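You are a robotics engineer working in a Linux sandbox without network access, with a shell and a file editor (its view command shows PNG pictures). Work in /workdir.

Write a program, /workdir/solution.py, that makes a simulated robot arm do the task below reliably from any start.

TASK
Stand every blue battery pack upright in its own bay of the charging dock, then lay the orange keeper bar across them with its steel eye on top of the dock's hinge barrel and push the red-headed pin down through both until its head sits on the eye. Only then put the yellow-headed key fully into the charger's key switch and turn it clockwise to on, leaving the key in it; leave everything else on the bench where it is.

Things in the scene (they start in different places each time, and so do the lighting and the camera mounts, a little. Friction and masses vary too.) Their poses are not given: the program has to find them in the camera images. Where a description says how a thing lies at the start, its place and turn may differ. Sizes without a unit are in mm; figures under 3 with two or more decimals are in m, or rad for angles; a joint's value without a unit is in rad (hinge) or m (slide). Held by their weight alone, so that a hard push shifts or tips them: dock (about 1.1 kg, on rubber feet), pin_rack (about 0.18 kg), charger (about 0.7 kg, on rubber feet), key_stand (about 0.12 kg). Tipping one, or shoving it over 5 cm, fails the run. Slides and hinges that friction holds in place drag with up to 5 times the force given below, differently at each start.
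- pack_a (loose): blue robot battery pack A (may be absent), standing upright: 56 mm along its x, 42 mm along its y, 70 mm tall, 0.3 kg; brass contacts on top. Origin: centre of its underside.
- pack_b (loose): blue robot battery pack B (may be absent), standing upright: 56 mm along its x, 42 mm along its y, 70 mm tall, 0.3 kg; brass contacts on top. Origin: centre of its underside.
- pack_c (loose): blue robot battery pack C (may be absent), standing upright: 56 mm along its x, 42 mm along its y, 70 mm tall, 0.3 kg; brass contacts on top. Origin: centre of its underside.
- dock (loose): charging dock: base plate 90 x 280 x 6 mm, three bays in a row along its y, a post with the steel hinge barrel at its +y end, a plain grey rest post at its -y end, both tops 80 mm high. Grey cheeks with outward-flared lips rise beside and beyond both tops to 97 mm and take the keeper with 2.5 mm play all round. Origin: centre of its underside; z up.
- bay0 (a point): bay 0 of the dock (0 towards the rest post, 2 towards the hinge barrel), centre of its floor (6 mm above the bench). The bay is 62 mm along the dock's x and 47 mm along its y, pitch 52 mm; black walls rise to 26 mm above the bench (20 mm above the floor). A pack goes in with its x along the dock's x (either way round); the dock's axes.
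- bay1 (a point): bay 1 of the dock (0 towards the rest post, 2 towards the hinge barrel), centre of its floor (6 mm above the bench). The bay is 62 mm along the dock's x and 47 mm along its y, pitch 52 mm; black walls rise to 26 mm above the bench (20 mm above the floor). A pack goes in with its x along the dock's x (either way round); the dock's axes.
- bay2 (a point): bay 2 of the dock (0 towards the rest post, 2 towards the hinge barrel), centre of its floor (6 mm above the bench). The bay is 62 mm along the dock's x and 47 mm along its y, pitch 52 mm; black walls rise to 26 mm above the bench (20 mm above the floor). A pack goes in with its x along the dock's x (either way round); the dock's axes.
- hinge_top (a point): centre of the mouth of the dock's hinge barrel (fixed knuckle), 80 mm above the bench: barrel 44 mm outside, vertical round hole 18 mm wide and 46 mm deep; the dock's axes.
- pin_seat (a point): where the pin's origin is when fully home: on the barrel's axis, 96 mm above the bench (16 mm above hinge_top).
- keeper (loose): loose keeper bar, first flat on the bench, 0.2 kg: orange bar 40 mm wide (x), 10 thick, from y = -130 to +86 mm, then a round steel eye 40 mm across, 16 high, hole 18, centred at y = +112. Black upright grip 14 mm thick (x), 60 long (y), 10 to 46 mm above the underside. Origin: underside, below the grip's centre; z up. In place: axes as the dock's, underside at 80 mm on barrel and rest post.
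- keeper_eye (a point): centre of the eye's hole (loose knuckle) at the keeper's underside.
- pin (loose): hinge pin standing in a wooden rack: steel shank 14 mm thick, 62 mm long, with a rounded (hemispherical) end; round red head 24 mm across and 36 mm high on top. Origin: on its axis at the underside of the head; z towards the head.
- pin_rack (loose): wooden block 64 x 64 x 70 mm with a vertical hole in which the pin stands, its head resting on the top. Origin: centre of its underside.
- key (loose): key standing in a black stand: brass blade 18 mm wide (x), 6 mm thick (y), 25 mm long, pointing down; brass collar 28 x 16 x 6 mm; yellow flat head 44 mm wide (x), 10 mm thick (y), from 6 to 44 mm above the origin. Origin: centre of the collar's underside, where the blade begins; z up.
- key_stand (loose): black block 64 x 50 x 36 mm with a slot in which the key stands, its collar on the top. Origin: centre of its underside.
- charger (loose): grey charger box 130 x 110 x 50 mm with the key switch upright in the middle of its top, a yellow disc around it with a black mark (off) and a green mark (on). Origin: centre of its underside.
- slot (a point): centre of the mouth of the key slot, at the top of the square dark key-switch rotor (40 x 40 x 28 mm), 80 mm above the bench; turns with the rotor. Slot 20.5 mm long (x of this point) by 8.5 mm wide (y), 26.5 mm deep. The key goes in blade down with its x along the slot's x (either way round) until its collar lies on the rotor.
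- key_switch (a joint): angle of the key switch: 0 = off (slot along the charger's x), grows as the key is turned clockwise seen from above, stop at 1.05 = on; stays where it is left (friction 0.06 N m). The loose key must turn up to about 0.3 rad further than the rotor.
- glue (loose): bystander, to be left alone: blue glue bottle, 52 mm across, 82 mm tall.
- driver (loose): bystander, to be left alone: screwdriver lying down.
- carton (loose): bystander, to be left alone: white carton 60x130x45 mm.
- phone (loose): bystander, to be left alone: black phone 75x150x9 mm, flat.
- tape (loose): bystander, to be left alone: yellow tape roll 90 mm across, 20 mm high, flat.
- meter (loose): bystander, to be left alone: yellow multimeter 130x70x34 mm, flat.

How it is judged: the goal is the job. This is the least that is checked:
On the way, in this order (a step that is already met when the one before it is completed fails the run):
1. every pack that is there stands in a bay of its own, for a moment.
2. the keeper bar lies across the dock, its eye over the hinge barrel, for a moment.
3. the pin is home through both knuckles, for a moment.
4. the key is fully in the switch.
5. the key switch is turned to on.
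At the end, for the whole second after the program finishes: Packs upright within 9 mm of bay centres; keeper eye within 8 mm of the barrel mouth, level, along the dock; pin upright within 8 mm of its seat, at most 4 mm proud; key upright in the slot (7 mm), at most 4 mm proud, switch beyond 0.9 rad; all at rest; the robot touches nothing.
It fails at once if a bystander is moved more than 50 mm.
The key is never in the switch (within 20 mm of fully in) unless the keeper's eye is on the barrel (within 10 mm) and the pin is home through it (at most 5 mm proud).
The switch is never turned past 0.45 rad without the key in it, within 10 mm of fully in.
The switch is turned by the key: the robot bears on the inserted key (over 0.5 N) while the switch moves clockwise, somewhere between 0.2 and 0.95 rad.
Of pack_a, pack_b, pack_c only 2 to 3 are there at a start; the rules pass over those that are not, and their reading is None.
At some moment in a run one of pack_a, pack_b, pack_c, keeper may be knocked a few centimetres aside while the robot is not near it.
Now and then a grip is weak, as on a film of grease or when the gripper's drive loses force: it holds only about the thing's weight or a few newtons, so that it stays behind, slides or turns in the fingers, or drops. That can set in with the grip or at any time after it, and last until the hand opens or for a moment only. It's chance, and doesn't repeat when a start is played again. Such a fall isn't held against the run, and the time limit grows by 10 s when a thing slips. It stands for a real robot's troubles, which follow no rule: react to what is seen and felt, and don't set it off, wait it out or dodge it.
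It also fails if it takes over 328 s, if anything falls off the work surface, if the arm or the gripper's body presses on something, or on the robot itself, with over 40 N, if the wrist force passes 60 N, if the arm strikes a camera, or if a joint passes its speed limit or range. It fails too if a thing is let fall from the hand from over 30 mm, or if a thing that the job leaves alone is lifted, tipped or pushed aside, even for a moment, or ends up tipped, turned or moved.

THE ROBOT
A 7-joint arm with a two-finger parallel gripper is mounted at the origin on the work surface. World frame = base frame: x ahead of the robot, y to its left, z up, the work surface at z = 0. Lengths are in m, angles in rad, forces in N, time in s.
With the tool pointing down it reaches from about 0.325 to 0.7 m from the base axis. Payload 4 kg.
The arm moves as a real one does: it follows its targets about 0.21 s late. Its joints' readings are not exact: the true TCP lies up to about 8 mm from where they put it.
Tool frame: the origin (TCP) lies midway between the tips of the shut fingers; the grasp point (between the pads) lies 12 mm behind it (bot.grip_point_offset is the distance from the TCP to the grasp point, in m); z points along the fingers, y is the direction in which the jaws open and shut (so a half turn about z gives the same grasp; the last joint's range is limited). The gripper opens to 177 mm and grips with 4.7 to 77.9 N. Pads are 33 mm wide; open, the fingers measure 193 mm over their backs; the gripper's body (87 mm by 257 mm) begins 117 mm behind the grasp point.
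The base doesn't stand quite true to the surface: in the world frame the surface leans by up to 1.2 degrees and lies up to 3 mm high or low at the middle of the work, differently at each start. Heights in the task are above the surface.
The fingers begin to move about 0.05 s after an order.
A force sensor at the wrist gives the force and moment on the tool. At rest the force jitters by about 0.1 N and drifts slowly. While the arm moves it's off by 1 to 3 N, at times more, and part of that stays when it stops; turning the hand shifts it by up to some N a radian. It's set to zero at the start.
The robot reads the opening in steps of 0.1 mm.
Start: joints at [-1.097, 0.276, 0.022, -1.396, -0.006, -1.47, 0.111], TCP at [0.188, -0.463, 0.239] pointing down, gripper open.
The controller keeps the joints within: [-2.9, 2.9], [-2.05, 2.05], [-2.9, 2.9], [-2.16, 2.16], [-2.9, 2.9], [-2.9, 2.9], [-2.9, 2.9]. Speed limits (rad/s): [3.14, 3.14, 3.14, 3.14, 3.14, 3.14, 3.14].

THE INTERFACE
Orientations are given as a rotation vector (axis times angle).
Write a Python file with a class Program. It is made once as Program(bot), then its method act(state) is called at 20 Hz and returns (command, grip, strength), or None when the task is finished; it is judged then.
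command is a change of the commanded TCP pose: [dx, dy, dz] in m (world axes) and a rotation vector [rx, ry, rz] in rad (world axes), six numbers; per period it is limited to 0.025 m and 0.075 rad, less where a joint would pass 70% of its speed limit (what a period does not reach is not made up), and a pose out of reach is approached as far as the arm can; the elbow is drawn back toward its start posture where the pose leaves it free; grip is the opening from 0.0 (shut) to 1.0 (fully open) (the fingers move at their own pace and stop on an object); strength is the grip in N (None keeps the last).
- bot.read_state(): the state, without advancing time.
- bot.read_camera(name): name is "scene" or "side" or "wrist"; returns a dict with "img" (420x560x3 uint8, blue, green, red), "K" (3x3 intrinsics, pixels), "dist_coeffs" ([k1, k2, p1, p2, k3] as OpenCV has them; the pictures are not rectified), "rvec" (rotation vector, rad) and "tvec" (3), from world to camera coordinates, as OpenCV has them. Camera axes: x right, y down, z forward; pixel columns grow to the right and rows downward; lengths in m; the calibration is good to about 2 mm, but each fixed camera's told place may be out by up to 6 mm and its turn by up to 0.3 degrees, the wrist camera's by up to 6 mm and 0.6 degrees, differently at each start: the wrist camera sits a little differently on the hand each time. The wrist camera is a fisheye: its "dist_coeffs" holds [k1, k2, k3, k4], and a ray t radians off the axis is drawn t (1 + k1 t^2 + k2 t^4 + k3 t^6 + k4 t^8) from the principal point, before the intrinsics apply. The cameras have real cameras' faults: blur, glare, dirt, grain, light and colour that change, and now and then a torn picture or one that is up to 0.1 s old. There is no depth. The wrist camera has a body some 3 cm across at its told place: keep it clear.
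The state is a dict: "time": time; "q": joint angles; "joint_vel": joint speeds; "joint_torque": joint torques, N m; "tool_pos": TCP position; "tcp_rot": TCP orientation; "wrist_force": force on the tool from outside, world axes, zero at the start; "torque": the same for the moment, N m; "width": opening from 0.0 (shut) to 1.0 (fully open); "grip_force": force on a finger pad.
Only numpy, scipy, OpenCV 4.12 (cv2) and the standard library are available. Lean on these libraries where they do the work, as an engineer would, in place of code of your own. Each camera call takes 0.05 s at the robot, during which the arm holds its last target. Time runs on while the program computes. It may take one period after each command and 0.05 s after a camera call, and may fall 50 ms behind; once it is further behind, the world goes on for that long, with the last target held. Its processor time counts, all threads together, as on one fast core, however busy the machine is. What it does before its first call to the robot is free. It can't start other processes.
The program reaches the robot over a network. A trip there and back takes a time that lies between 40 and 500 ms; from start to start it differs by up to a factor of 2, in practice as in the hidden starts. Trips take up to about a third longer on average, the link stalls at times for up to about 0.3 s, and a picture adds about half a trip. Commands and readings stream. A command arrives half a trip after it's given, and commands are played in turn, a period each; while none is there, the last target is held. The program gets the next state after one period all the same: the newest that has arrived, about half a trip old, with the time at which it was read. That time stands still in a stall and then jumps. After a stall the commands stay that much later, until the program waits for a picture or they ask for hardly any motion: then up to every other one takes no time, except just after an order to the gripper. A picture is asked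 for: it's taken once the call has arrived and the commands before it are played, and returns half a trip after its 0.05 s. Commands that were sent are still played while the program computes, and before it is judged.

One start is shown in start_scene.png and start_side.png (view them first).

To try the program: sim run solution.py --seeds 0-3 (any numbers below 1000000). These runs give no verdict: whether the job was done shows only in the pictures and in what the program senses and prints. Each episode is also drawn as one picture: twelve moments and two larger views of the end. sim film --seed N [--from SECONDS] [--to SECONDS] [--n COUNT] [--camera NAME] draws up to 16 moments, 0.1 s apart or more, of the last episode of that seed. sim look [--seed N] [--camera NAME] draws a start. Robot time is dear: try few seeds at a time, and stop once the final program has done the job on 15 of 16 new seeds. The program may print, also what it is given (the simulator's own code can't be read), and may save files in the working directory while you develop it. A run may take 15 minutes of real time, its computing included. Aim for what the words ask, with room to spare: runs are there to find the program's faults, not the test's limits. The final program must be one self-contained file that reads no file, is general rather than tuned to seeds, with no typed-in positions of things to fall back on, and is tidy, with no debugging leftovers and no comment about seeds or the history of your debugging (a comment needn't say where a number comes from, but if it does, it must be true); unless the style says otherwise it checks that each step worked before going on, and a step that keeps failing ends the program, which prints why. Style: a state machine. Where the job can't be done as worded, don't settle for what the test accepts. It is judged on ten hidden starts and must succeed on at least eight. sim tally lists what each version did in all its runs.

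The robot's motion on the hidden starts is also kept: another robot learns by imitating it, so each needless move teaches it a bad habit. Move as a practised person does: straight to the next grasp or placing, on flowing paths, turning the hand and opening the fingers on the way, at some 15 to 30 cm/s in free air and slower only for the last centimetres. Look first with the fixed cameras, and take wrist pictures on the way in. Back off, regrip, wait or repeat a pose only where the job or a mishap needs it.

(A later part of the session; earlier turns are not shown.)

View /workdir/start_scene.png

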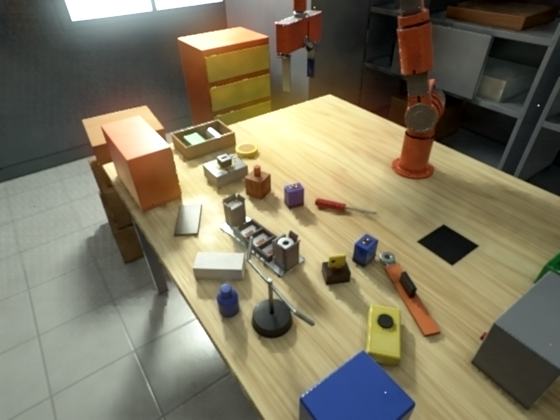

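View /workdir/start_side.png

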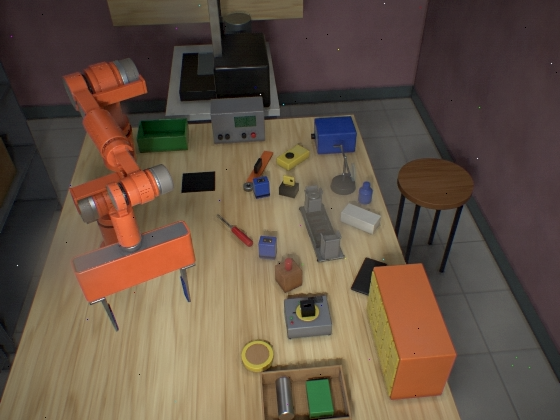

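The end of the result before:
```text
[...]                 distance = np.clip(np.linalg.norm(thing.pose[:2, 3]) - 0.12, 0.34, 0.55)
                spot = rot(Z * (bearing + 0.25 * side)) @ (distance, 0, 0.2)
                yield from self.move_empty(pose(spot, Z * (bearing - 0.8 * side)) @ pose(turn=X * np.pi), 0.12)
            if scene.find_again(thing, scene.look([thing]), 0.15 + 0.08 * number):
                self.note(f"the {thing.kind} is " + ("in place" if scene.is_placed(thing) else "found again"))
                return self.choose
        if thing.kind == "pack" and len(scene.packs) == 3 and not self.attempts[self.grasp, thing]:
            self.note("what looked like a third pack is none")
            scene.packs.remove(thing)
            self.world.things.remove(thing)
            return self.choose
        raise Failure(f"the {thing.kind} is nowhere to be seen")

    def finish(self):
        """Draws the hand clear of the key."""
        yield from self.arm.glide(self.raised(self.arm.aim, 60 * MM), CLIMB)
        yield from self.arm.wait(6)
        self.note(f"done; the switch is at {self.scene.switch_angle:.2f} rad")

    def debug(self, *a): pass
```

```bash
cd /workdir/dev; export OPENBLAS_NUM_THREADS=1; python3 rep.py 3 | cut -c1-200 | sed -n 1,200p; sim tally
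```

```text
   1.0 >> survey  w=177.0
   1.5 >> approach pack w=177.0
   4.7 look#3 hand:1.00 dock:0.86 pack:1.00 pack:1.00
   4.7 >> grasp pack w=80.0
   6.2 >> carry pack w=55.8
   8.0 >> align pack w=55.8
   8.6 look#4 hand:1.00 dock:0.86 pack:0.95
   8.6 hold False 0.8969894929299767 [ 0.07  0.11 -0.77] [ 0.05 -0.03 -0.13] shift [0.18 0.59 0.37]
   8.6 >> insert pack w=55.8
  10.3 reached 0.2
  10.3 >> release pack w=56.0
  10.9 look#5 hand:0.96 dock:0.84 pack:0.97
  10.9 NOTE the pack is in place
  10.9 >> approach pack w=72.0
  13.1 look#6 hand:1.00 charger:0.99 dock:0.89 pack:0.98 pack:0.95
  13.1 >> grasp pack w=80.0
  14.5 >> carry pack w=56.0
  16.3 >> align pack w=56.0
  16.9 look#7 hand:1.00 charger:0.99 dock:0.87 pack:1.00
  16.9 hold False 0.7931171535159033 [ 0.01  0.13 -0.2 ] [-0.14  0.02 -0.13] shift [ 0.04  0.26 -0.65]
  16.9 >> insert pack w=56.0
  18.6 reached 0.8
  18.6 >> release pack w=56.0
  19.2 look#8 hand:0.98 dock:0.84
  19.2 NOTE the pack is in place
  19.2 >> approach pack w=72.0
  22.3 look#9 hand:1.00 pack:0.96
  22.3 >> grasp pack w=80.0
  23.8 >> carry pack w=55.8
  26.1 >> align pack w=55.8
  26.7 look#10 hand:1.00 dock:0.77 pack:0.89 pack:0.95
  26.7 hold False 0.871648192904952 [-0.06 -0.59  0.02] [ 0.28 -0.01 -0.  ] shift [ 0.1  -1.38 -0.03]
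  26.7 >> insert pack w=55.8
  28.4 reached 0.6
  28.4 >> release pack w=55.8
  29.1 look#11 hand:0.98 dock:0.75 pack:0.86 pack:0.93
  29.1 NOTE the pack is in place
  29.1 >> approach keeper w=72.0
  32.5 RELOC keeper 0.24 0.9271721306274232 [-12.25  15.88]
  32.5 look#12 hand:1.00 keeper:0.93 stand:0.95 key:0.93
  32.5 >> grasp keeper w=38.0
  34.0 >> carry keeper w=13.9
  37.1 >> align keeper w=13.9
  37.7 look#13 hand:1.00 charger:0.93 dock:0.86 pack:1.00 pack:1.00 pack:1.00
  37.7 hold False 0.727253191289642 [ 0.16  0.46 -0.24] [-0.13  0.24 -0.01] shift [-0.55 -1.15 -0.58]
  37.7 >> insert keeper w=13.9
  39.4 reached 0.9
  39.4 >> release keeper w=13.9
  40.0 look#14 hand:1.00 dock:0.72 pack:0.88 pack:1.00
  40.0 NOTE the keeper is in place
  40.0 >> approach pin w=30.0
  43.2 look#15 hand:1.00 charger:0.88 rotor:0.97 rack:1.00 pin:0.91
  43.2 >> grasp pin w=48.0
  44.6 >> carry pin w=23.4
  47.7 >> align pin w=23.4
  48.3 RELOC keeper 0.49 0.48614140579097026 [0. 0.]
  48.3 look#16 hand:1.00 dock:0.82 keeper:0.49 pack:0.73 pack:0.76 pack:1.00
  48.3 hold False 0.8331653541142922 [ 0.33  0.   -0.22] [-0.07  0.29 -0.  ] shift [-0.01 -1.    0.95]
  48.3 >> insert pin w=23.4
  49.7 reached 55.0
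  49.7 NOTE the pin caught 55 mm above its seat
  50.3 >> align pin w=23.5
  50.8 RELOC keeper 0.46 0.45999238897315625 [0. 0.]
  50.8 look#17 hand:1.00 dock:0.80 keeper:0.46 pack:0.87 pack:0.83 pack:0.89
  51.6    polish 0.71 [673.51  74.29 165.9 ] lean 1
  51.6    polish 0.72 [673.55  74.32 165.89] lean 1
  51.6    polish 0.68 [673.1   75.55 162.95] lean 1
  51.6    polish 0.73 [673.51  74.59 166.17] lean 1
  51.6    polish 0.73 [673.56  74.32 165.82] lean 1
  51.6 hold False 0.7462280679291259 [ 0.08  0.11 -0.16] [ 0.15  0.07 -0.  ] shift [-0.12 -0.31  8.98]
  51.6 >> insert pin w=23.5
  53.5 reached 54.7
  53.5 NOTE the pin caught 55 mm above its seat
  54.1 >> align pin w=23.7
  54.7 look#20 hand:1.00 dock:0.89 keeper:0.55 pack:0.87 pack:0.95 pack:0.64
  55.5    polish 0.73 [673.36  74.3  167.16] lean 2
  55.5    polish 0.73 [673.34  74.31 167.1 ] lean 2
  55.5    polish 0.59 [672.9   76.74 160.18] lean 1
  55.5    polish 0.73 [673.38  74.33 167.13] lean 2
  55.5    polish 0.72 [673.31  74.32 167.05] lean 2
  55.5 hold False 0.6387006693723662 [ 0.08  0.07 -0.11] [ 0.11 -0.05  0.  ] shift [-0.02  0.57 10.33]
  55.5 >> insert pin w=23.5
  57.3 reached 53.2
  57.3 NOTE the pin caught 53 mm above its seat
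  57.9 >> align pin w=23.7
  58.5 RELOC keeper 0.49 0.48994129115565455 [0. 0.]
  58.5 look#23 hand:1.00 dock:0.83 keeper:0.49 pack:0.87 pack:0.90 pack:0.84
  59.2    polish 0.69 [673.79  76.13 167.34] lean 6
  59.2    polish 0.69 [673.77  76.12 167.31] lean 6
  59.2    polish 0.69 [673.79  76.13 167.32] lean 6
  59.2    polish 0.59 [673.38  78.76 159.54] lean 6
  59.2    polish 0.64 [673.05  74.49 166.13] lean 4
  59.2 hold True 0.9361141341606706 [1.43 0.89 4.14] [ 4.27 -4.4   0.18] shift [-0.42 -0.35  5.99]
  59.2 NOTE the pin has shifted in the fingers
  59.2 >> insert pin w=23.5
  61.0 reached 57.7
  61.0 NOTE the pin caught 58 mm above its seat
  61.6 >> align pin w=23.7
  62.2 RELOC keeper 0.45 0.4511513431256446 [0. 0.]
  62.2 look#26 hand:1.00 dock:0.77 keeper:0.45 pack:0.76 pack:0.70 pack:0.72
  63.0    polish 0.75 [674.6   77.52 166.69] lean 4
  63.0    polish 0.74 [674.71  77.48 166.66] lean 4
  63.0    polish 0.75 [674.62  77.3  166.58] lean 3
  63.0    polish 0.75 [674.73  77.66 166.77] lean 4
  63.0    polish 0.70 [674.17  76.12 166.49] lean 2
  63.0 hold True 1.0000000000000002 [ 1.39  1.13 -1.05] [ 1.8  -2.98  0.12] shift [-1.04 -2.13  8.27]
  63.0 NOTE the pin has shifted in the fingers
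  63.0 >> insert pin w=23.5
  64.8 reached 55.6
  64.8 NOTE the pin caught 56 mm above its seat
  65.3 >> align pin w=23.7
  66.0 RELOC keeper 0.45 0.4455689774870523 [0. 0.]
  66.0 look#29 hand:1.00 dock:0.75 keeper:0.45 pack:0.90 pack:0.92 pack:0.75
  66.7    polish 0.74 [671.97  75.63 167.38] lean 3
  66.7    polish 0.73 [672.07  75.73 167.44] lean 3
  66.7    polish 0.74 [672.08  75.74 167.46] lean 3
  66.7    polish 0.74 [672.13  75.75 167.45] lean 3
  66.7    polish 0.71 [671.52  75.28 166.8 ] lean 2
  66.7 hold False 0.7203880998098149 [ 0.21  0.13 -0.28] [ 0.28 -0.66  0.03] shift [ 1.75 -0.1   8.01]
  66.7 >> insert pin w=23.5
  68.5 reached 55.6
  68.5 NOTE the pin caught 56 mm above its seat
  69.1 >> align pin w=23.7
  69.7 RELOC keeper 0.39 0.39230440362628516 [0. 0.]
  69.7 look#32 hand:1.00 dock:0.77 keeper:0.39 pack:0.81 pack:0.85 pack:0.87
  70.4    polish 0.72 [676.14  75.73 167.52] lean 6
  70.4    polish 0.71 [676.14  75.76 167.48] lean 6
  70.4    polish 0.73 [676.25  75.8  167.82] lean 6
  70.4    polish 0.72 [676.12  75.72 167.52] lean 6
  70.4    polish 0.65 [675.13  74.1  165.38] lean 3
  70.4 hold True 0.9495274993265115 [2.38 0.84 3.73] [ 3.32 -6.83  0.22] shift [-2.32 -0.68  4.91]
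  70.4 NOTE the pin has shifted in the fingers
  70.4 >> insert pin w=23.5
  72.2 reached 59.1
  72.2 NOTE the pin caught 59 mm above its seat
  72.8 >> align pin w=23.5
  73.4 RELOC keeper 0.45 0.44867034039729975 [0. 0.]
  73.4 look#35 hand:1.00 dock:0.88 keeper:0.45 pack:0.91 pack:0.79 pack:0.79
  74.1    polish 0.71 [672.92  76.82 166.  ] lean 2
  74.1    polish 0.71 [672.95  76.84 166.07] lean 2
  74.1    polish 0.72 [673.25  77.45 166.16] lean 3
  74.1    polish 0.71 [673.05  76.9  166.26] lean 2
  74.1    polish 0.72 [672.81  76.54 166.19] lean 1
  74.1 hold False 1.0 [-0.08 -0.03 -0.39] [-0.01  0.01 -0.  ] shift [ 0.38 -2.81  5.1 ]
  74.1 >> insert pin w=23.5
  75.9 reached 58.3
  75.9 NOTE the pin caught 58 mm above its seat
  76.5 >>  pin w=23.5
version 1, dev/probe.py: 1 runs, on seeds 0; peak wrist force 1 N, highest fall 0 mm, largest shift of a thing to be left alone 0 mm
version 2, dev/probe2.py: 1 runs, on seeds 0; peak wrist force 20 N, highest fall 0 mm, largest shift of a thing to be left alone 4 mm
version 3, dev/probe3.py: 24 runs, on seeds 1-24; peak wrist force 1 N, highest fall 0 mm, largest shift of a thing to be left alone 0 mm
version 4, dev/run.py: 1 runs, on seeds 1; peak wrist force 20 N, highest fall 0 mm, largest shift of a thing to be left alone 2 mm
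version 5, dev/run.py: 8 runs, on seeds 2-9; peak wrist force 25 N, highest fall 0 mm, largest shift of a thing to be left alone 2 mm
version 6, dev/run.py: 4 runs, on seeds 3-5,15; peak wrist force 27 N, highest fall 0 mm, largest shift of a thing to be left alone 2 mm
The program as it stands hasn't run.
```

```bash
cd /workdir/dev; export OPENBLAS_NUM_THREADS=1; python3 rep.py 3 13 14 16 17 20 35; python3 sig.py 3 37.5 40.2 2
```

View /workdir/dev/v.png

```text
37.73 inser [676.1 -29.5 128.6] err [0.4 0.7 3.0] yaw -1.547 -1.549 F [ 0.3 -0.5 -3.2] Mz 0.005 w 13.9 g 35.0
37.83 inser [676.1 -29.6 128.6] err [0.7 1.2 9.0] yaw -1.547 -1.549 F [ 0.3 -0.4 -3.2] Mz 0.000 w 13.9 g 35.0
37.92 inser [676.1 -29.5 128.5] err [ 0.7  1.4 13.8] yaw -1.547 -1.549 F [ 0.4 -0.4 -3.4] Mz 0.001 w 13.9 g 15.0
38.02 inser [676.2 -29.1 128.5] err [ 0.8  1.8 16.2] yaw -1.547 -1.549 F [ 0.1 -0.6 -3.0] Mz -0.003 w 13.9 g 15.0
38.12 inser [676.7 -28.3 127.8] err [ 1.3  2.5 17.3] yaw -1.546 -1.549 F [ 0.4 -0.3 -2.8] Mz -0.000 w 13.9 g 15.0
38.23 inser [676.3 -29.3 122.9] err [ 0.9  1.5 14.2] yaw -1.547 -1.549 F [ 0.3 -0.9 -2.8] Mz -0.001 w 13.9 g 15.0
38.33 inser [675.9 -30.5 118.4] err [ 0.3  0.3 11.5] yaw -1.549 -1.550 F [ 0.1 -0.3 -3.5] Mz 0.005 w 13.9 g 15.0
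38.42 inser [675.7 -30.8 115.2] err [ 0.2 -0.1 10.0] yaw -1.549 -1.550 F [ 0.1 -0.6 -3.3] Mz 0.000 w 13.9 g 15.0
38.52 inser [675.7 -30.5 112.9] err [0.2 0.3 9.5] yaw -1.549 -1.550 F [ 0.3 -0.8 -2.7] Mz -0.002 w 13.9 g 15.0
38.62 inser [675.8 -30.4 111.1] err [ 0.2  0.3 10.5] yaw -1.548 -1.550 F [ 0.3 -0.3 -2.6] Mz 0.000 w 13.9 g 15.0
38.73 inser [675.9 -30.5 109.6] err [ 0.3  0.1 12.9] yaw -1.549 -1.550 F [ 0.6 -0.3 -3.3] Mz 0.003 w 13.9 g 15.0
38.83 inser [675.9 -30.7 107.6] err [ 0.3 -0.0 13.0] yaw -1.549 -1.550 F [-0.0 -0.4 -3.0] Mz -0.002 w 13.9 g 15.0
38.92 inser [675.9 -30.7 105.5] err [ 0.2 -0.0 12.6] yaw -1.549 -1.550 F [-0.5 -0.5 -3.3] Mz -0.004 w 13.9 g 15.0
39.02 inser [675.9 -30.8 103.2] err [ 0.2 -0.1 10.4] yaw -1.549 -1.550 F [ 0.5 -0.6 -2.6] Mz -0.004 w 13.9 g 15.0
39.12 inser [675.8 -30.7  99.6] err [0.1 0.0 6.8] yaw -1.549 -1.550 F [ 0.6 -0.3 -3.0] Mz 0.004 w 13.9 g 15.0
39.23 inser [675.8 -30.7  96.8] err [0.1 0.1 4.1] yaw -1.549 -1.550 F [ 0.3 -0.3 -3.2] Mz -0.000 w 13.9 g 15.0
39.33 inser [675.8 -30.7  95.7] err [0.1 0.1 0.0] yaw -1.549 -1.550 F [0.5 0.5 3.7] Mz 0.001 w 13.9 g 15.0
39.42 relea [675.8 -30.7  95.6] err [ 0.2  0.1 -0.1] yaw -1.549 -1.550 F [-0.4  0.8  8.4] Mz 0.001 w 13.9 g 15.0
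39.52 relea [675.8 -30.7  95.6] err [ 0.2  0.1 -0.1] yaw -1.549 -1.550 F [-1.4  1.1 11.6] Mz 0.007 w 13.9 g 15.0
39.62 appro [675.9 -30.7  95.5] err [ 0.2  0.1 -0.3] yaw -1.549 -1.550 F [-2.1  1.2 13.7] Mz 0.017 w 13.9 g 20.0
40.15 appro [675.2 -30.8  93.6] err [-0.5 -0.0 -4.9] yaw -1.550 -1.550 F [ 0.1 -0.6 -1.4] Mz 0.003 w 30.0 g 0.0
```

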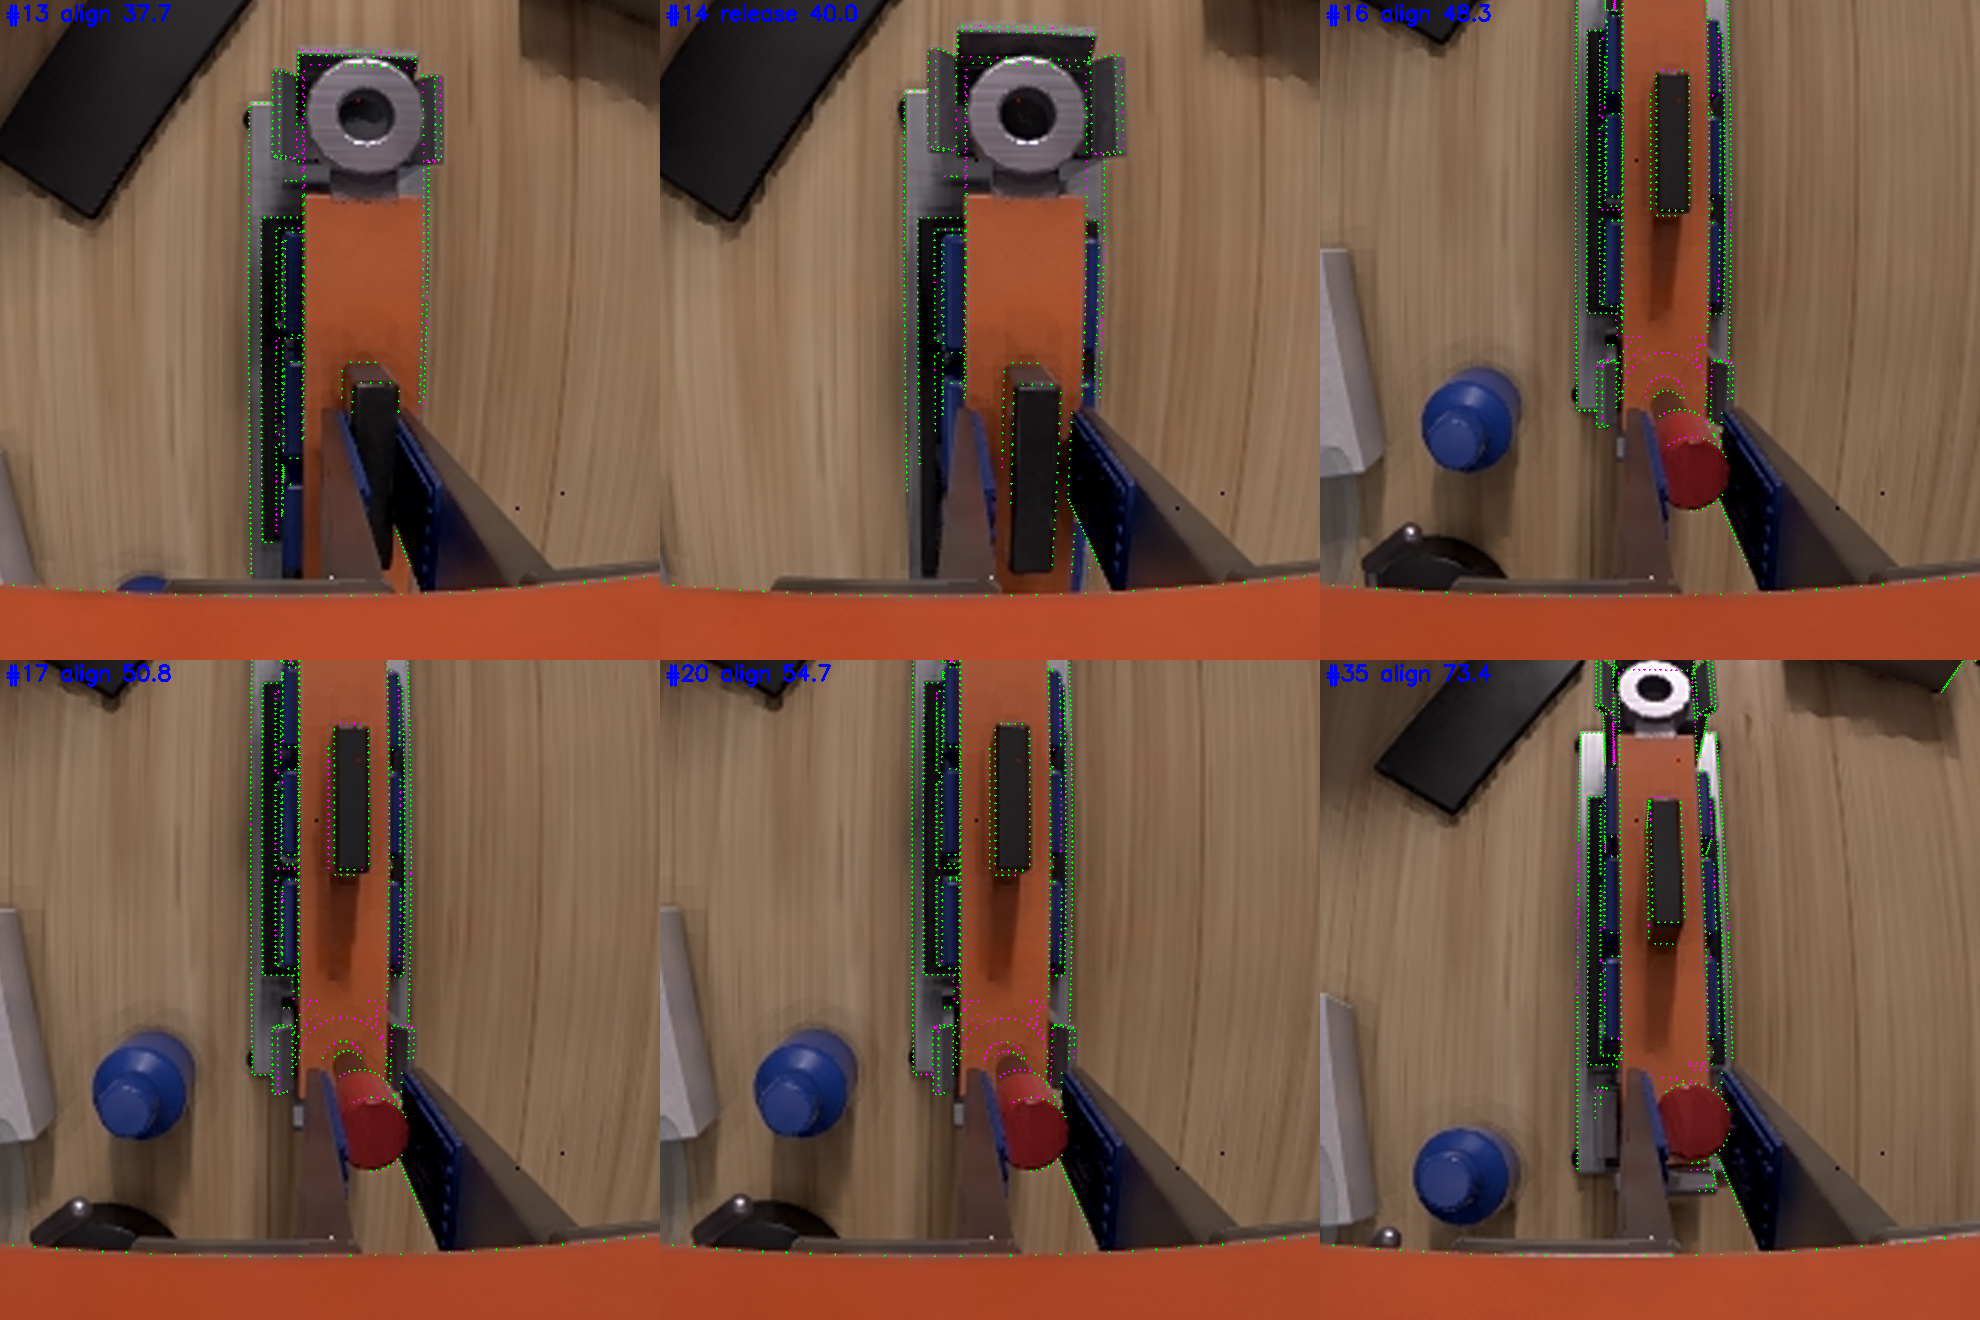

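```bash
cd /workdir/dev; export OPENBLAS_NUM_THREADS=1; cat viz.py lib.py; sed -i 's/im=im\[240:900,540:1200\] if p.name==.wrist. else im\[400:1060,500:1160\]/im=cv2.resize(im,None,fx=.5,fy=.5,interpolation=cv2.INTER_AREA) if os.environ.get("FULL") else im[240:900,540:1200] if p.name=="wrist" else im[400:1060,500:1160]/; s/^from lib import \*/from lib import *\nimport os/' rep.py; FULL=1 python3 rep.py 3 1 2 12 10 7 4
```

View /workdir/dev/v.png

```text

def overlay(w,p,f=3,things=None):
    im=cv2.resize(p.image,None,fx=f,fy=f,interpolation=cv2.INTER_CUBIC)
    for t in (things or w.things+[w.hand]):
        e=w.edges(p,t.shape,t.pose,3,[t],2000)
        if e.count<8: continue
        ok=(e.peak&(np.abs(e.peak_at)<1)).any(1)
        for u,o in zip(e.pixels,ok): cv2.circle(im,tuple(np.int32(np.round((u*f+(f-1)/2)*8))),5,(0,255,0) if o else (255,0,255),-1,shift=3)
    return im
import pickle,sys,cv2,glob,numpy as np
from scipy.spatial.transform import Rotation as Rot
np.set_printoptions(precision=4, suppress=True, linewidth=200)
def proj(c,P,fish):
    R=Rot.from_rotvec(c['rvec']).as_matrix(); X=P@R.T+c['tvec']; K=c['K']; k=c['dist_coeffs']
    if fish:
        r=np.hypot(X[...,0],X[...,1]); t=np.arctan2(r,X[...,2]); s=t*(1+k[0]*t**2+k[1]*t**4+k[2]*t**6+k[3]*t**8)/np.maximum(r,1e-9)
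        x,y=X[...,0]*s,X[...,1]*s
    else:
        x,y=X[...,0]/X[...,2],X[...,1]/X[...,2]; r2=x*x+y*y; s=1+k[0]*r2+k[1]*r2**2+k[4]*r2**3; x,y=x*s,y*s
    return np.stack([K[0,0]*x+K[0,2],K[1,1]*y+K[1,2]],-1)
def top(n,c,z,x0=0.2,x1=0.95,y0=-.6,y1=.6,res=0.0015):
    X,Y=np.meshgrid(np.arange(x1,x0,-res),np.arange(y1,y0,-res),indexing='ij')
    uv=proj(c,np.stack([X,Y,X*0+z],-1),n=='wrist').astype(np.float32)
    im=cv2.remap(c['img'],uv[...,0],uv[...,1],cv2.INTER_CUBIC)
    for x in np.arange(np.ceil(x0*10),x1*10)/10:
        for y in np.arange(np.ceil(y0*10),y1*10)/10:
            p=(int((y1-y)/res),int((x1-x)/res)); cv2.drawMarker(im,p,(0,0,255),0,5); cv2.putText(im,'%d,%d'%(round(x*10),round(y*10)),p,0,.3,(0,0,0))
    return im
```

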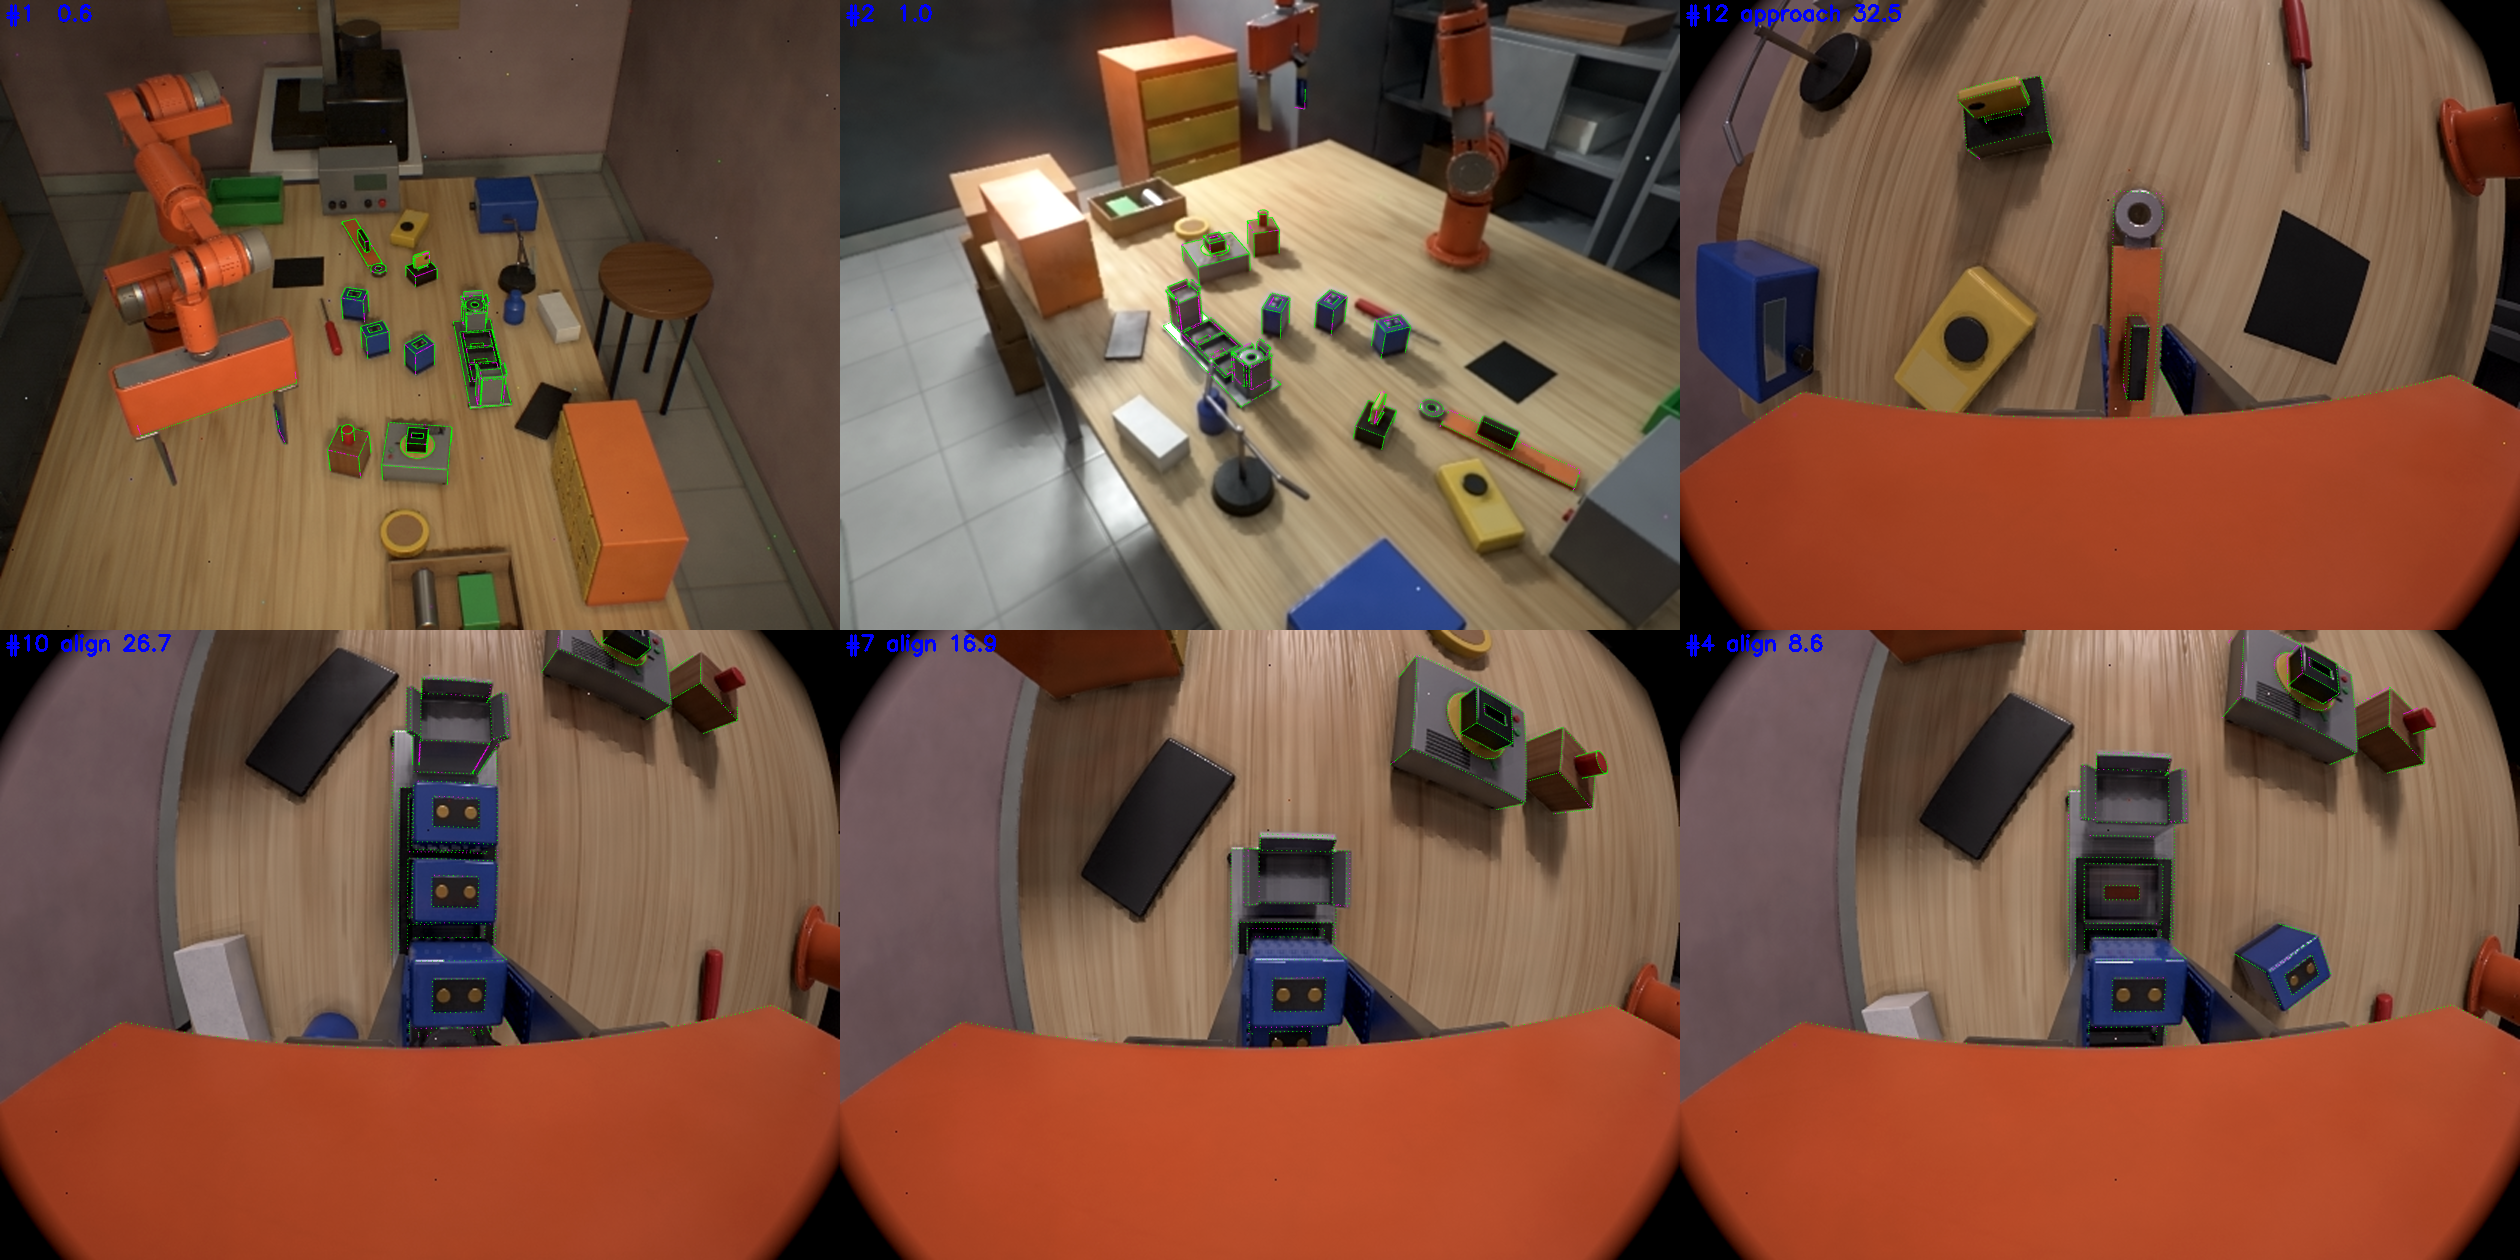

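```bash
cd /workdir/dev; export OPENBLAS_NUM_THREADS=1; python3 rep.py 3 12 13 14; python3 - <<'E'
from lib import *
d=pickle.load(open('runs/r3.pkl','rb'))
for i in (2,11,12,13,14):
    for k,T,q in d['pics'][i]['after']['things']:
        if k in('keeper','dock'): print(i,k,T[:3,3],np.degrees(np.arctan2(T[1,0],T[0,0])),q)
E
```

View /workdir/dev/v.png

```text
2 dock [ 0.6783 -0.0404  0.0005] 1.2670228652569315 0.7260059439582157
2 keeper [ 0.424   0.4152 -0.0044] -162.09734401119889 0.9343996318709248
11 dock [ 0.6788 -0.0372  0.0012] 1.1617559357339122 0.7456900556264155
11 keeper [ 0.4241  0.417  -0.0022] -162.14659626829553 None
12 dock [ 0.6784 -0.0368  0.0007] 1.125450652814578 None
12 keeper [ 0.4114  0.4334 -0.0016] 16.398140360092068 0.9271721306274232
13 dock [ 0.6783 -0.0367  0.0006] 1.155369898470746 0.8602695049248906
13 keeper [ 0.6769 -0.035   0.1147] 1.3882727376469441 0.727253191289642
14 dock [ 0.6784 -0.0367  0.0007] 1.152490699017215 0.7205883273668091
14 keeper [ 0.6769 -0.037   0.0807] 0.9553159404699649 0.8322587139121558
```

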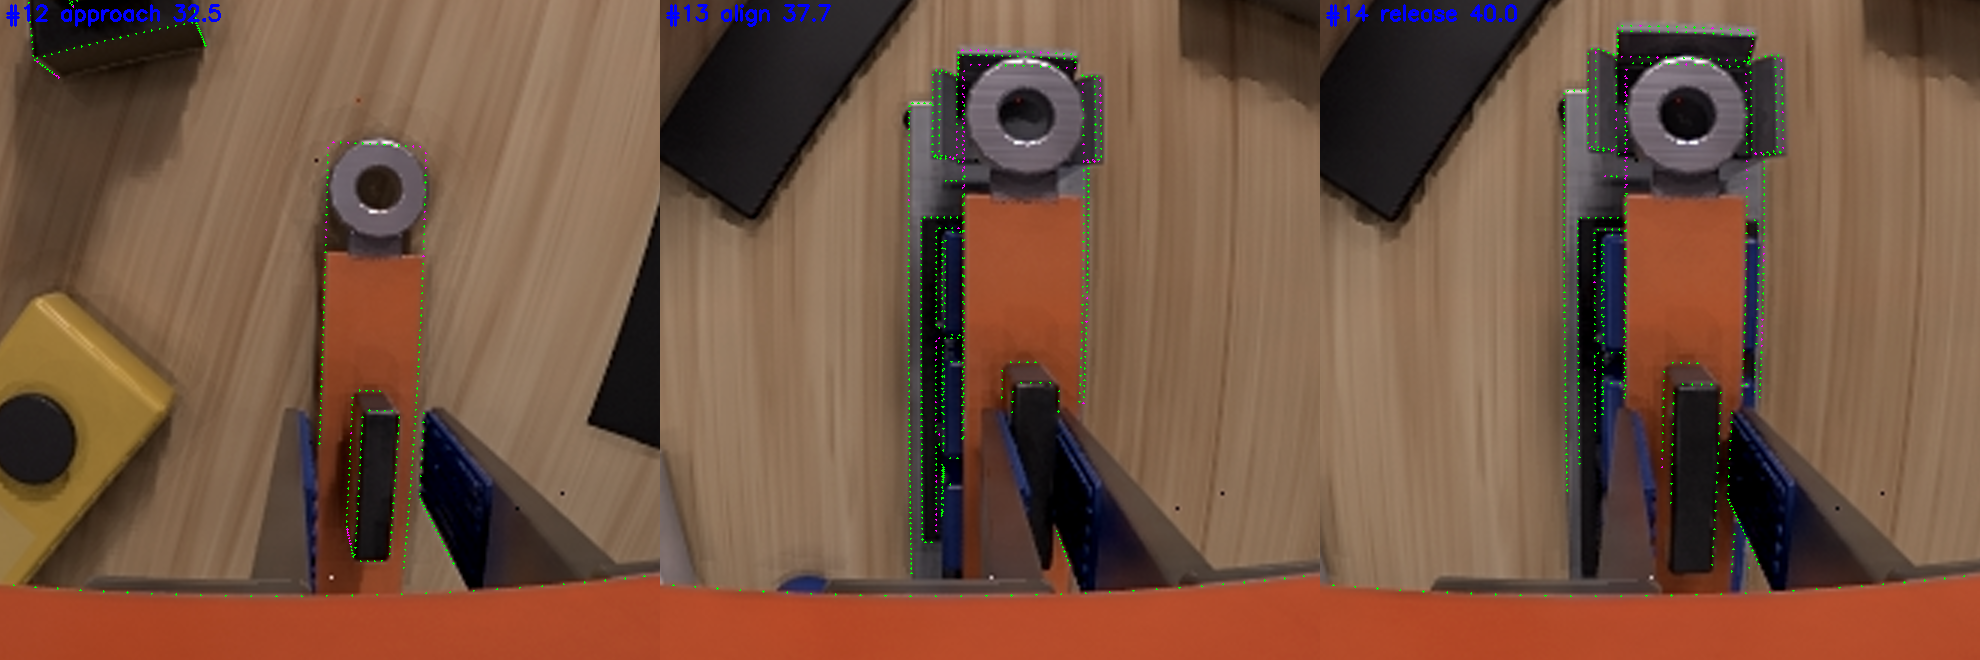

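```bash
cd /workdir/dev; export OPENBLAS_NUM_THREADS=1; python3 rep.py 4 | grep -n -B6 -A3 caught; cat ed.py; ls runs
```

```text
5-   6.1 >> carry pack w=55.8
6-   7.9 >> align pack w=55.8
7-   8.4 look#4 hand:1.00 dock:0.94 pack:1.00
8-   8.4 hold False 0.8940439182394374 [-0.14 -0.13  0.05] [-0.95 -0.09  0.09] shift [-0.59 -0.85  2.89]
9-   8.4 >> insert pack w=55.8
10-   8.9 reached 32.3
11:   8.9 NOTE the pack caught 32 mm above its seat
12-   9.5 >> align pack w=55.8
13-  10.1 look#5 hand:1.00 dock:0.95 pack:1.00
14-  10.8    polish 0.61 [626.35  33.28  51.57] lean 0
def sub(f,*pairs):
    s=open(f).read()
    for a,b in zip(pairs[::2],pairs[1::2]):
        assert a in s,(f,a); s=s.replace(a,b)
    open(f,'w').write(s)
r1.pkl
r15.pkl
r2.pkl
r3.pkl
r4.pkl
r5.pkl
r6.pkl
r7.pkl
r8.pkl
r9.pkl
```

```bash
cd /workdir/dev; export OPENBLAS_NUM_THREADS=1; python3 sig.py 4 8.2 9.6; python3 - <<'E'
from lib import *
# single-sample force spikes during insert
for s in (1,2,4,5,6,7,8,9,15,3):
    d=pickle.load(open('runs/r%d.pkl'%s,'rb')); L=d['log']
    F=np.array([l['wrist_force'] for l in L]); 
    for i in range(2,len(L)-2):
        sp=F[i]-(F[i-2]+F[i+2])/2
        if np.linalg.norm(sp)>4 and np.linalg.norm(F[i-2]-F[i+2])<2: print(s,'%.2f'%L[i]['time'],L[i]['where'],sp.round(1),(F[i+1]-F[i+2]).round(1))
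E
```

```text
8.48 inser [627.1  41.7  72.0] err [-0.1  0.4  3.3] yaw -1.667 -1.669 F [-0.4  1.4 -2.8] Mz -0.006 w 55.8 g 24.9
8.53 inser [627.2  41.8  71.9] err [0.2 0.7 5.9] yaw -1.667 -1.670 F [-0.2  1.3 -3.0] Mz -0.006 w 55.8 g 24.9
8.58 inser [627.2  41.8  71.8] err [0.4 0.9 8.4] yaw -1.667 -1.671 F [-0.2  1.2 -2.9] Mz -0.011 w 55.8 g 24.9
8.63 inser [627.2  41.8  71.7] err [ 0.5  1.0 10.5] yaw -1.667 -1.672 F [-0.2  1.1 -2.9] Mz -0.007 w 55.8 g 24.9
8.68 inser [627.2  41.8  71.7] err [ 0.5  1.0 11.9] yaw -1.667 -1.672 F [-0.0  1.2 -2.8] Mz -0.017 w 56.0 g 14.9
8.73 inser [627.2  41.8  71.6] err [ 0.5  1.0 12.8] yaw -1.667 -1.672 F [-0.1  1.2 -2.9] Mz -0.006 w 56.0 g 14.9
8.78 inser [627.3  41.8  71.5] err [ 0.6  1.0 13.5] yaw -1.667 -1.672 F [-0.1  1.2 -2.6] Mz -0.002 w 56.0 g 14.9
8.83 inser [627.5  41.9  71.2] err [ 0.9  1.1 14.2] yaw -1.666 -1.672 F [-0.3  1.2 -2.8] Mz -0.002 w 56.0 g 14.9
8.89 inser [628.1  42.0  70.6] err [ 1.3  1.3 -0.0] yaw -1.666 -1.672 F [-0.3  2.8  5.5] Mz -0.011 w 55.8 g 15.0
8.93 inser [628.8  42.0  69.2] err [ 1.9  1.3 -1.4] yaw -1.667 -1.672 F [ 0.3  1.4 -3.0] Mz 0.001 w 55.8 g 15.0
8.98 inser [629.2  41.8  67.3] err [ 2.3  1.1 -3.7] yaw -1.668 -1.672 F [ 0.6  1.5 -3.1] Mz -0.008 w 55.8 g 15.0
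9.03 inser [629.0  41.4  65.1] err [ 2.1  0.7 -6.7] yaw -1.670 -1.672 F [ 0.1  1.2 -3.0] Mz -0.006 w 55.8 g 15.0
9.08 inser [628.4  40.7  63.2] err [  1.4   0.1 -10.0] yaw -1.671 -1.672 F [-0.1  1.1 -2.3] Mz -0.005 w 55.8 g 15.0
9.13 inser [627.7  39.9  61.5] err [  0.7  -0.7 -13.7] yaw -1.672 -1.672 F [ 0.1  1.1 -2.2] Mz -0.007 w 55.8 g 15.0
9.18 inser [627.1  39.1  60.5] err [  0.0  -1.4 -17.2] yaw -1.673 -1.672 F [-0.5  0.3 -4.1] Mz -0.007 w 55.8 g 15.0
9.23 inser [626.3  39.4  61.0] err [ -0.8  -1.1 -19.1] yaw -1.673 -1.672 F [ 0.4  1.2 -1.6] Mz -0.005 w 55.8 g 15.0
9.28 inser [625.2  39.8  61.1] err [ -2.0  -0.8 -21.0] yaw -1.673 -1.672 F [ 0.2  1.0 -4.5] Mz -0.005 w 55.8 g 15.0
9.33 inser [624.3  39.9  62.2] err [ -2.8  -0.7 -21.3] yaw -1.672 -1.672 F [-0.6  1.3 -3.0] Mz -0.004 w 55.8 g 15.0
9.38 inser [624.7  39.9  64.1] err [ -2.4  -0.6 -20.2] yaw -1.672 -1.672 F [-0.1  1.3 -2.9] Mz -0.003 w 55.8 g 15.0
9.43 inser [625.3  39.9  66.3] err [ -1.9  -0.6 -18.2] yaw -1.672 -1.672 F [-0.4  1.6 -3.0] Mz -0.006 w 55.8 g 15.0
9.48 inser [625.7  39.9  68.7] err [ -1.4  -0.7 -16.0] yaw -1.672 -1.672 F [ 0.2  1.4 -2.6] Mz -0.013 w 55.8 g 15.0
9.53 align [626.1  40.0  71.2] err [ -1.1  -0.6 -13.5] yaw -1.672 -1.672 F [-0.1  1.2 -2.5] Mz -0.001 w 55.8 g 15.0
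9.58 align [626.4  39.9  73.7] err [ -0.7  -0.7 -10.9] yaw -1.672 -1.672 F [ 0.1  0.9 -2.4] Mz -0.004 w 55.8 g 15.0
4 8.89 insert [-0.6  1.5  8.4] [-0.3 -0.1  0. ]
6 16.88 carry [3.  2.6 1.3] [0.7 0.6 1.2]
8 17.50 align [-3.5 -1.9  1. ] [-1.1 -0.9  1.8]
9 37.48 insert [ 0.5 -1.2 -5.1] [ 0.4 -1.4 -0.6]
3 24.58 carry [-2.3  4.2 -0. ] [-0.6  0.5 -0.5]
3 53.73 insert [-0.1  0.5  4.3] [ 0.7 -0.5  3.3]
```

```bash
cd /workdir/dev; export OPENBLAS_NUM_THREADS=1; python3 - <<'E'
from ed import sub
s=open('p4_world.py').read()
i=s.index('    def hole_contrast')
s=s[:i]+'''    def colours_at(self, picture, thing, points):
        """The picture's opponent colours at points (mm) of the thing; None if any of them is out of sight."""
        points, camera = apply(thing.pose, np.array(points) * MM), picture.camera.pose
        pixels = picture.project(apply(inverse(camera), points))
        if picture.contains(pixels).all() and not self.hidden(camera[:3, 3], points, [thing]).any():
            return sample(picture.colours, pixels[None])[0]
        return None
'''
s=s.replace("        self.play = np.eye(4)\n","")
open('p4_world.py','w').write(s)
sub('p7_job.py','''        dock = self.parts["dock"]
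        if self.parts["keeper"].parent is self.world.bench:
            here, there = (self.world.hole_contrast(picture, dock, y) for y in (HINGE_Y, -HINGE_Y))
            self.hinge_evidence += here - there
            if self.hinge_evidence < 0:
                self.world.turn_round(dock)
                self.hinge_evidence *= -1
''','''        dock = self.parts["dock"]
        for side in (1, -1) if self.parts["keeper"].parent is self.world.bench else ():
            ring, hole = (circle(diameter, 80, y=side * HINGE_Y, sides=12) for diameter in (30, 7))
            colours = self.world.colours_at(picture, dock, ring + hole)
            if colours is not None:
                ring, hole = np.split(colours[:, 0], 2)
                self.hinge_evidence += side * ((np.percentile(ring, 35) - np.median(hole)) / (ring.mean() + 10) - 0.2)
        if self.hinge_evidence < 0:
            self.world.turn_round(dock)
            self.hinge_evidence *= -1

    def check_keeper_ends(self, picture):
        """The keeper's outline is much the same both ways round, but only its plain end is orange."""
        keeper, evidence = self.parts["keeper"], 0.0
        for side in (1, -1) if keeper.parent is self.world.bench and (keeper.quality or 0) > 0.5 else ():
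            end, bar = (circle(24, 12, y=side * y, sides=8) for y in (HINGE_Y, 66))
            colours = self.world.colours_at(picture, keeper, end + bar)
            if colours is not None:
                light, red, blue = colours.T
                end, bar = np.median(np.split((red - blue) / (light + 10), 2), axis=1)
                evidence += side * (0.55 * bar - end)
        if evidence < 0:
            self.world.turn_round(keeper)
''',
'''        self.check_dock_ends(picture)
        arm.take_stock''','''        self.check_dock_ends(picture)
        self.check_keeper_ends(picture)
        arm.take_stock''',
'''            if thing.kind != "keeper":
                turn = wrap(heading(T) - heading(thing.local), look.period)
                T = pose(T[:3, 3], Z * (heading(thing.local) + turn))
            self.stand_on_bench(thing, T, [picture])
''','''            turn = wrap(heading(T) - heading(thing.local), min(look.period, np.pi))
            self.stand_on_bench(thing, pose(T[:3, 3], Z * (heading(thing.local) + turn)), [picture])
''')
sub('p6_arm.py','''        rest, give, speed, settle, clock = self.force, np.zeros(3), 0.0, 8, []
        while settle and not self.dropped:
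            push = self.force - rest
            if push @ up > limit:
                break
''','''        rest, push, give, speed, settle, clock = self.force, np.zeros(3), np.zeros(3), 0.0, 8, []
        while settle and not self.dropped:
            last_push, push = push, self.force - rest
            if push @ up > limit and last_push @ up > 1:    # a lone spike is the sensor's
                break
''')
E
cat > t_ends.py <<'E'
from lib import *
import os
os.system('cat p[1-9]_*.py > core.py')
exec(open('core.py').read())
for f in sorted(glob.glob('runs/r*.pkl')):
    d=pickle.load(open(f,'rb')); out=[];dk=[]
    for i,r in enumerate(d['pics']):
        T=inverse(r['told']); p=Picture(r['name'],dict(img=r['img'],K=r['K'],dist_coeffs=r['dist'],tvec=T[:3,3],rvec=rotvec(T[:3,:3])),r['state'])
        w=World(); w.take_in(p); a=r.get('after')
        if not a: continue
        p.camera.parent=None; p.camera.local=a['cam']; w.hand.local=a['hand']
        for k,T,q in a['things']: w.add(k,None,T,np.eye(6)).quality=q
        kp=[t for t in w.things if t.kind=='keeper'][0]; dock=[t for t in w.things if t.kind=='dock'][0]
        if kp.pose[2,3]>.02: continue
        for side in (1,-1):
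            ring, hole = (circle(diameter, 80, y=side * HINGE_Y, sides=12) for diameter in (30, 7))
            c = w.colours_at(p, dock, ring + hole)
            if c is not None:
                ring, hole = np.split(c[:, 0], 2); dk.append('%s%+d:%.2f'%(r['name'][:2],side,(np.percentile(ring, 35) - np.median(hole)) / (ring.mean() + 10)))
            if r['name']!='wrist' or (kp.quality or 0)<.5: continue
            end, bar = (circle(24, 12, y=side * y, sides=8) for y in (HINGE_Y, 66))
            c=w.colours_at(p,kp,end+bar)
            if c is not None:
                l,rd,b=c.T; e,b=np.median(np.split((rd-b)/(l+10),2),axis=1); out.append('#%d %+d %.2f/%.2f'%(i,side,e,b))
    print(f,' | '.join(out)); print('      ',' '.join(dk))
E
python3 t_ends.py
```

```text
runs/r1.pkl #12 +1 -0.04/1.04
       sc+1:0.58 sc-1:-0.31 wr-1:-0.34 wr-1:-0.49 wr-1:-0.43 wr-1:-0.56 wr-1:-0.50 wr-1:-0.20 wr-1:-0.28 wr-1:-0.53
runs/r15.pkl #10 +1 -0.02/0.82
       si+1:0.31 si-1:-0.06 sc+1:0.87 sc-1:-0.15 wr-1:-0.16 wr-1:-0.16 wr-1:-0.19 wr-1:-0.18 wr-1:-0.20 wr-1:-0.25 wr+1:0.40
runs/r2.pkl #4 +1 0.10/0.93 | #9 -1 0.74/0.66
       sc+1:0.62 sc-1:-0.48 wr-1:-0.43 wr-1:-0.44 wr-1:-0.44 wr-1:-0.55 wr-1:-0.67 wr+1:0.34
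runs/r3.pkl #12 -1 0.08/1.20
       wr-1:-0.04 si+1:0.48 si-1:-0.05 sc+1:0.70 sc-1:-0.33 wr+1:0.61 wr-1:-0.79 wr-1:-0.71 wr-1:-0.77 wr+1:0.58 wr-1:-0.69 wr-1:-1.02 wr-1:-1.04 wr+1:0.52 wr-1:-0.70 wr-1:-0.83 wr-1:-0.91
runs/r4.pkl #12 +1 0.07/1.11 | #13 +1 0.05/1.10
       si+1:0.52 si-1:-0.00 sc+1:0.61 sc-1:-0.35 wr-1:-0.55 wr-1:-0.62 wr-1:-0.62 si+1:0.42 si-1:0.00 sc+1:0.65 wr-1:-0.63 wr-1:-0.55 wr-1:-0.71 wr-1:-0.71 wr+1:0.61 wr+1:0.62
runs/r5.pkl #9 -1 1.40/1.41
       wr-1:-0.06 si+1:0.50 si-1:-0.07 sc+1:0.81 sc-1:-0.35 wr-1:-0.29 wr-1:-0.28 wr-1:-0.44 wr+1:0.83 wr-1:-0.45 wr-1:-0.64 wr+1:-0.66
runs/r6.pkl #9 +1 0.03/0.86
       sc+1:0.33 sc-1:-0.29 wr-1:-0.48 wr-1:-0.48 wr+1:0.45 wr-1:-0.37 wr-1:-0.55 wr-1:-0.52
runs/r7.pkl #6 -1 0.82/0.83 | #9 -1 0.83/0.85
       sc+1:0.66 sc-1:-0.57 wr+1:0.60 wr-1:-0.70 wr-1:-0.50 wr-1:-0.52 wr-1:-0.64 wr-1:-0.77 wr+1:0.11
runs/r8.pkl #13 -1 1.01/1.05
       sc+1:0.47 sc-1:-0.23 wr-1:-0.52 wr-1:-0.55 wr-1:-0.43 wr-1:-0.67 wr-1:-0.74 wr-1:-0.27 wr-1:-0.63 wr-1:-0.59 wr+1:0.35 wr+1:0.35
runs/r9.pkl #12 +1 0.02/0.98
       sc+1:0.83 sc-1:-0.05 wr-1:-0.28 wr-1:-0.33 wr-1:-0.29 wr-1:-0.56 wr-1:-0.58 wr+1:0.54 wr-1:-0.47 wr-1:-0.55 wr-1:-0.37
```

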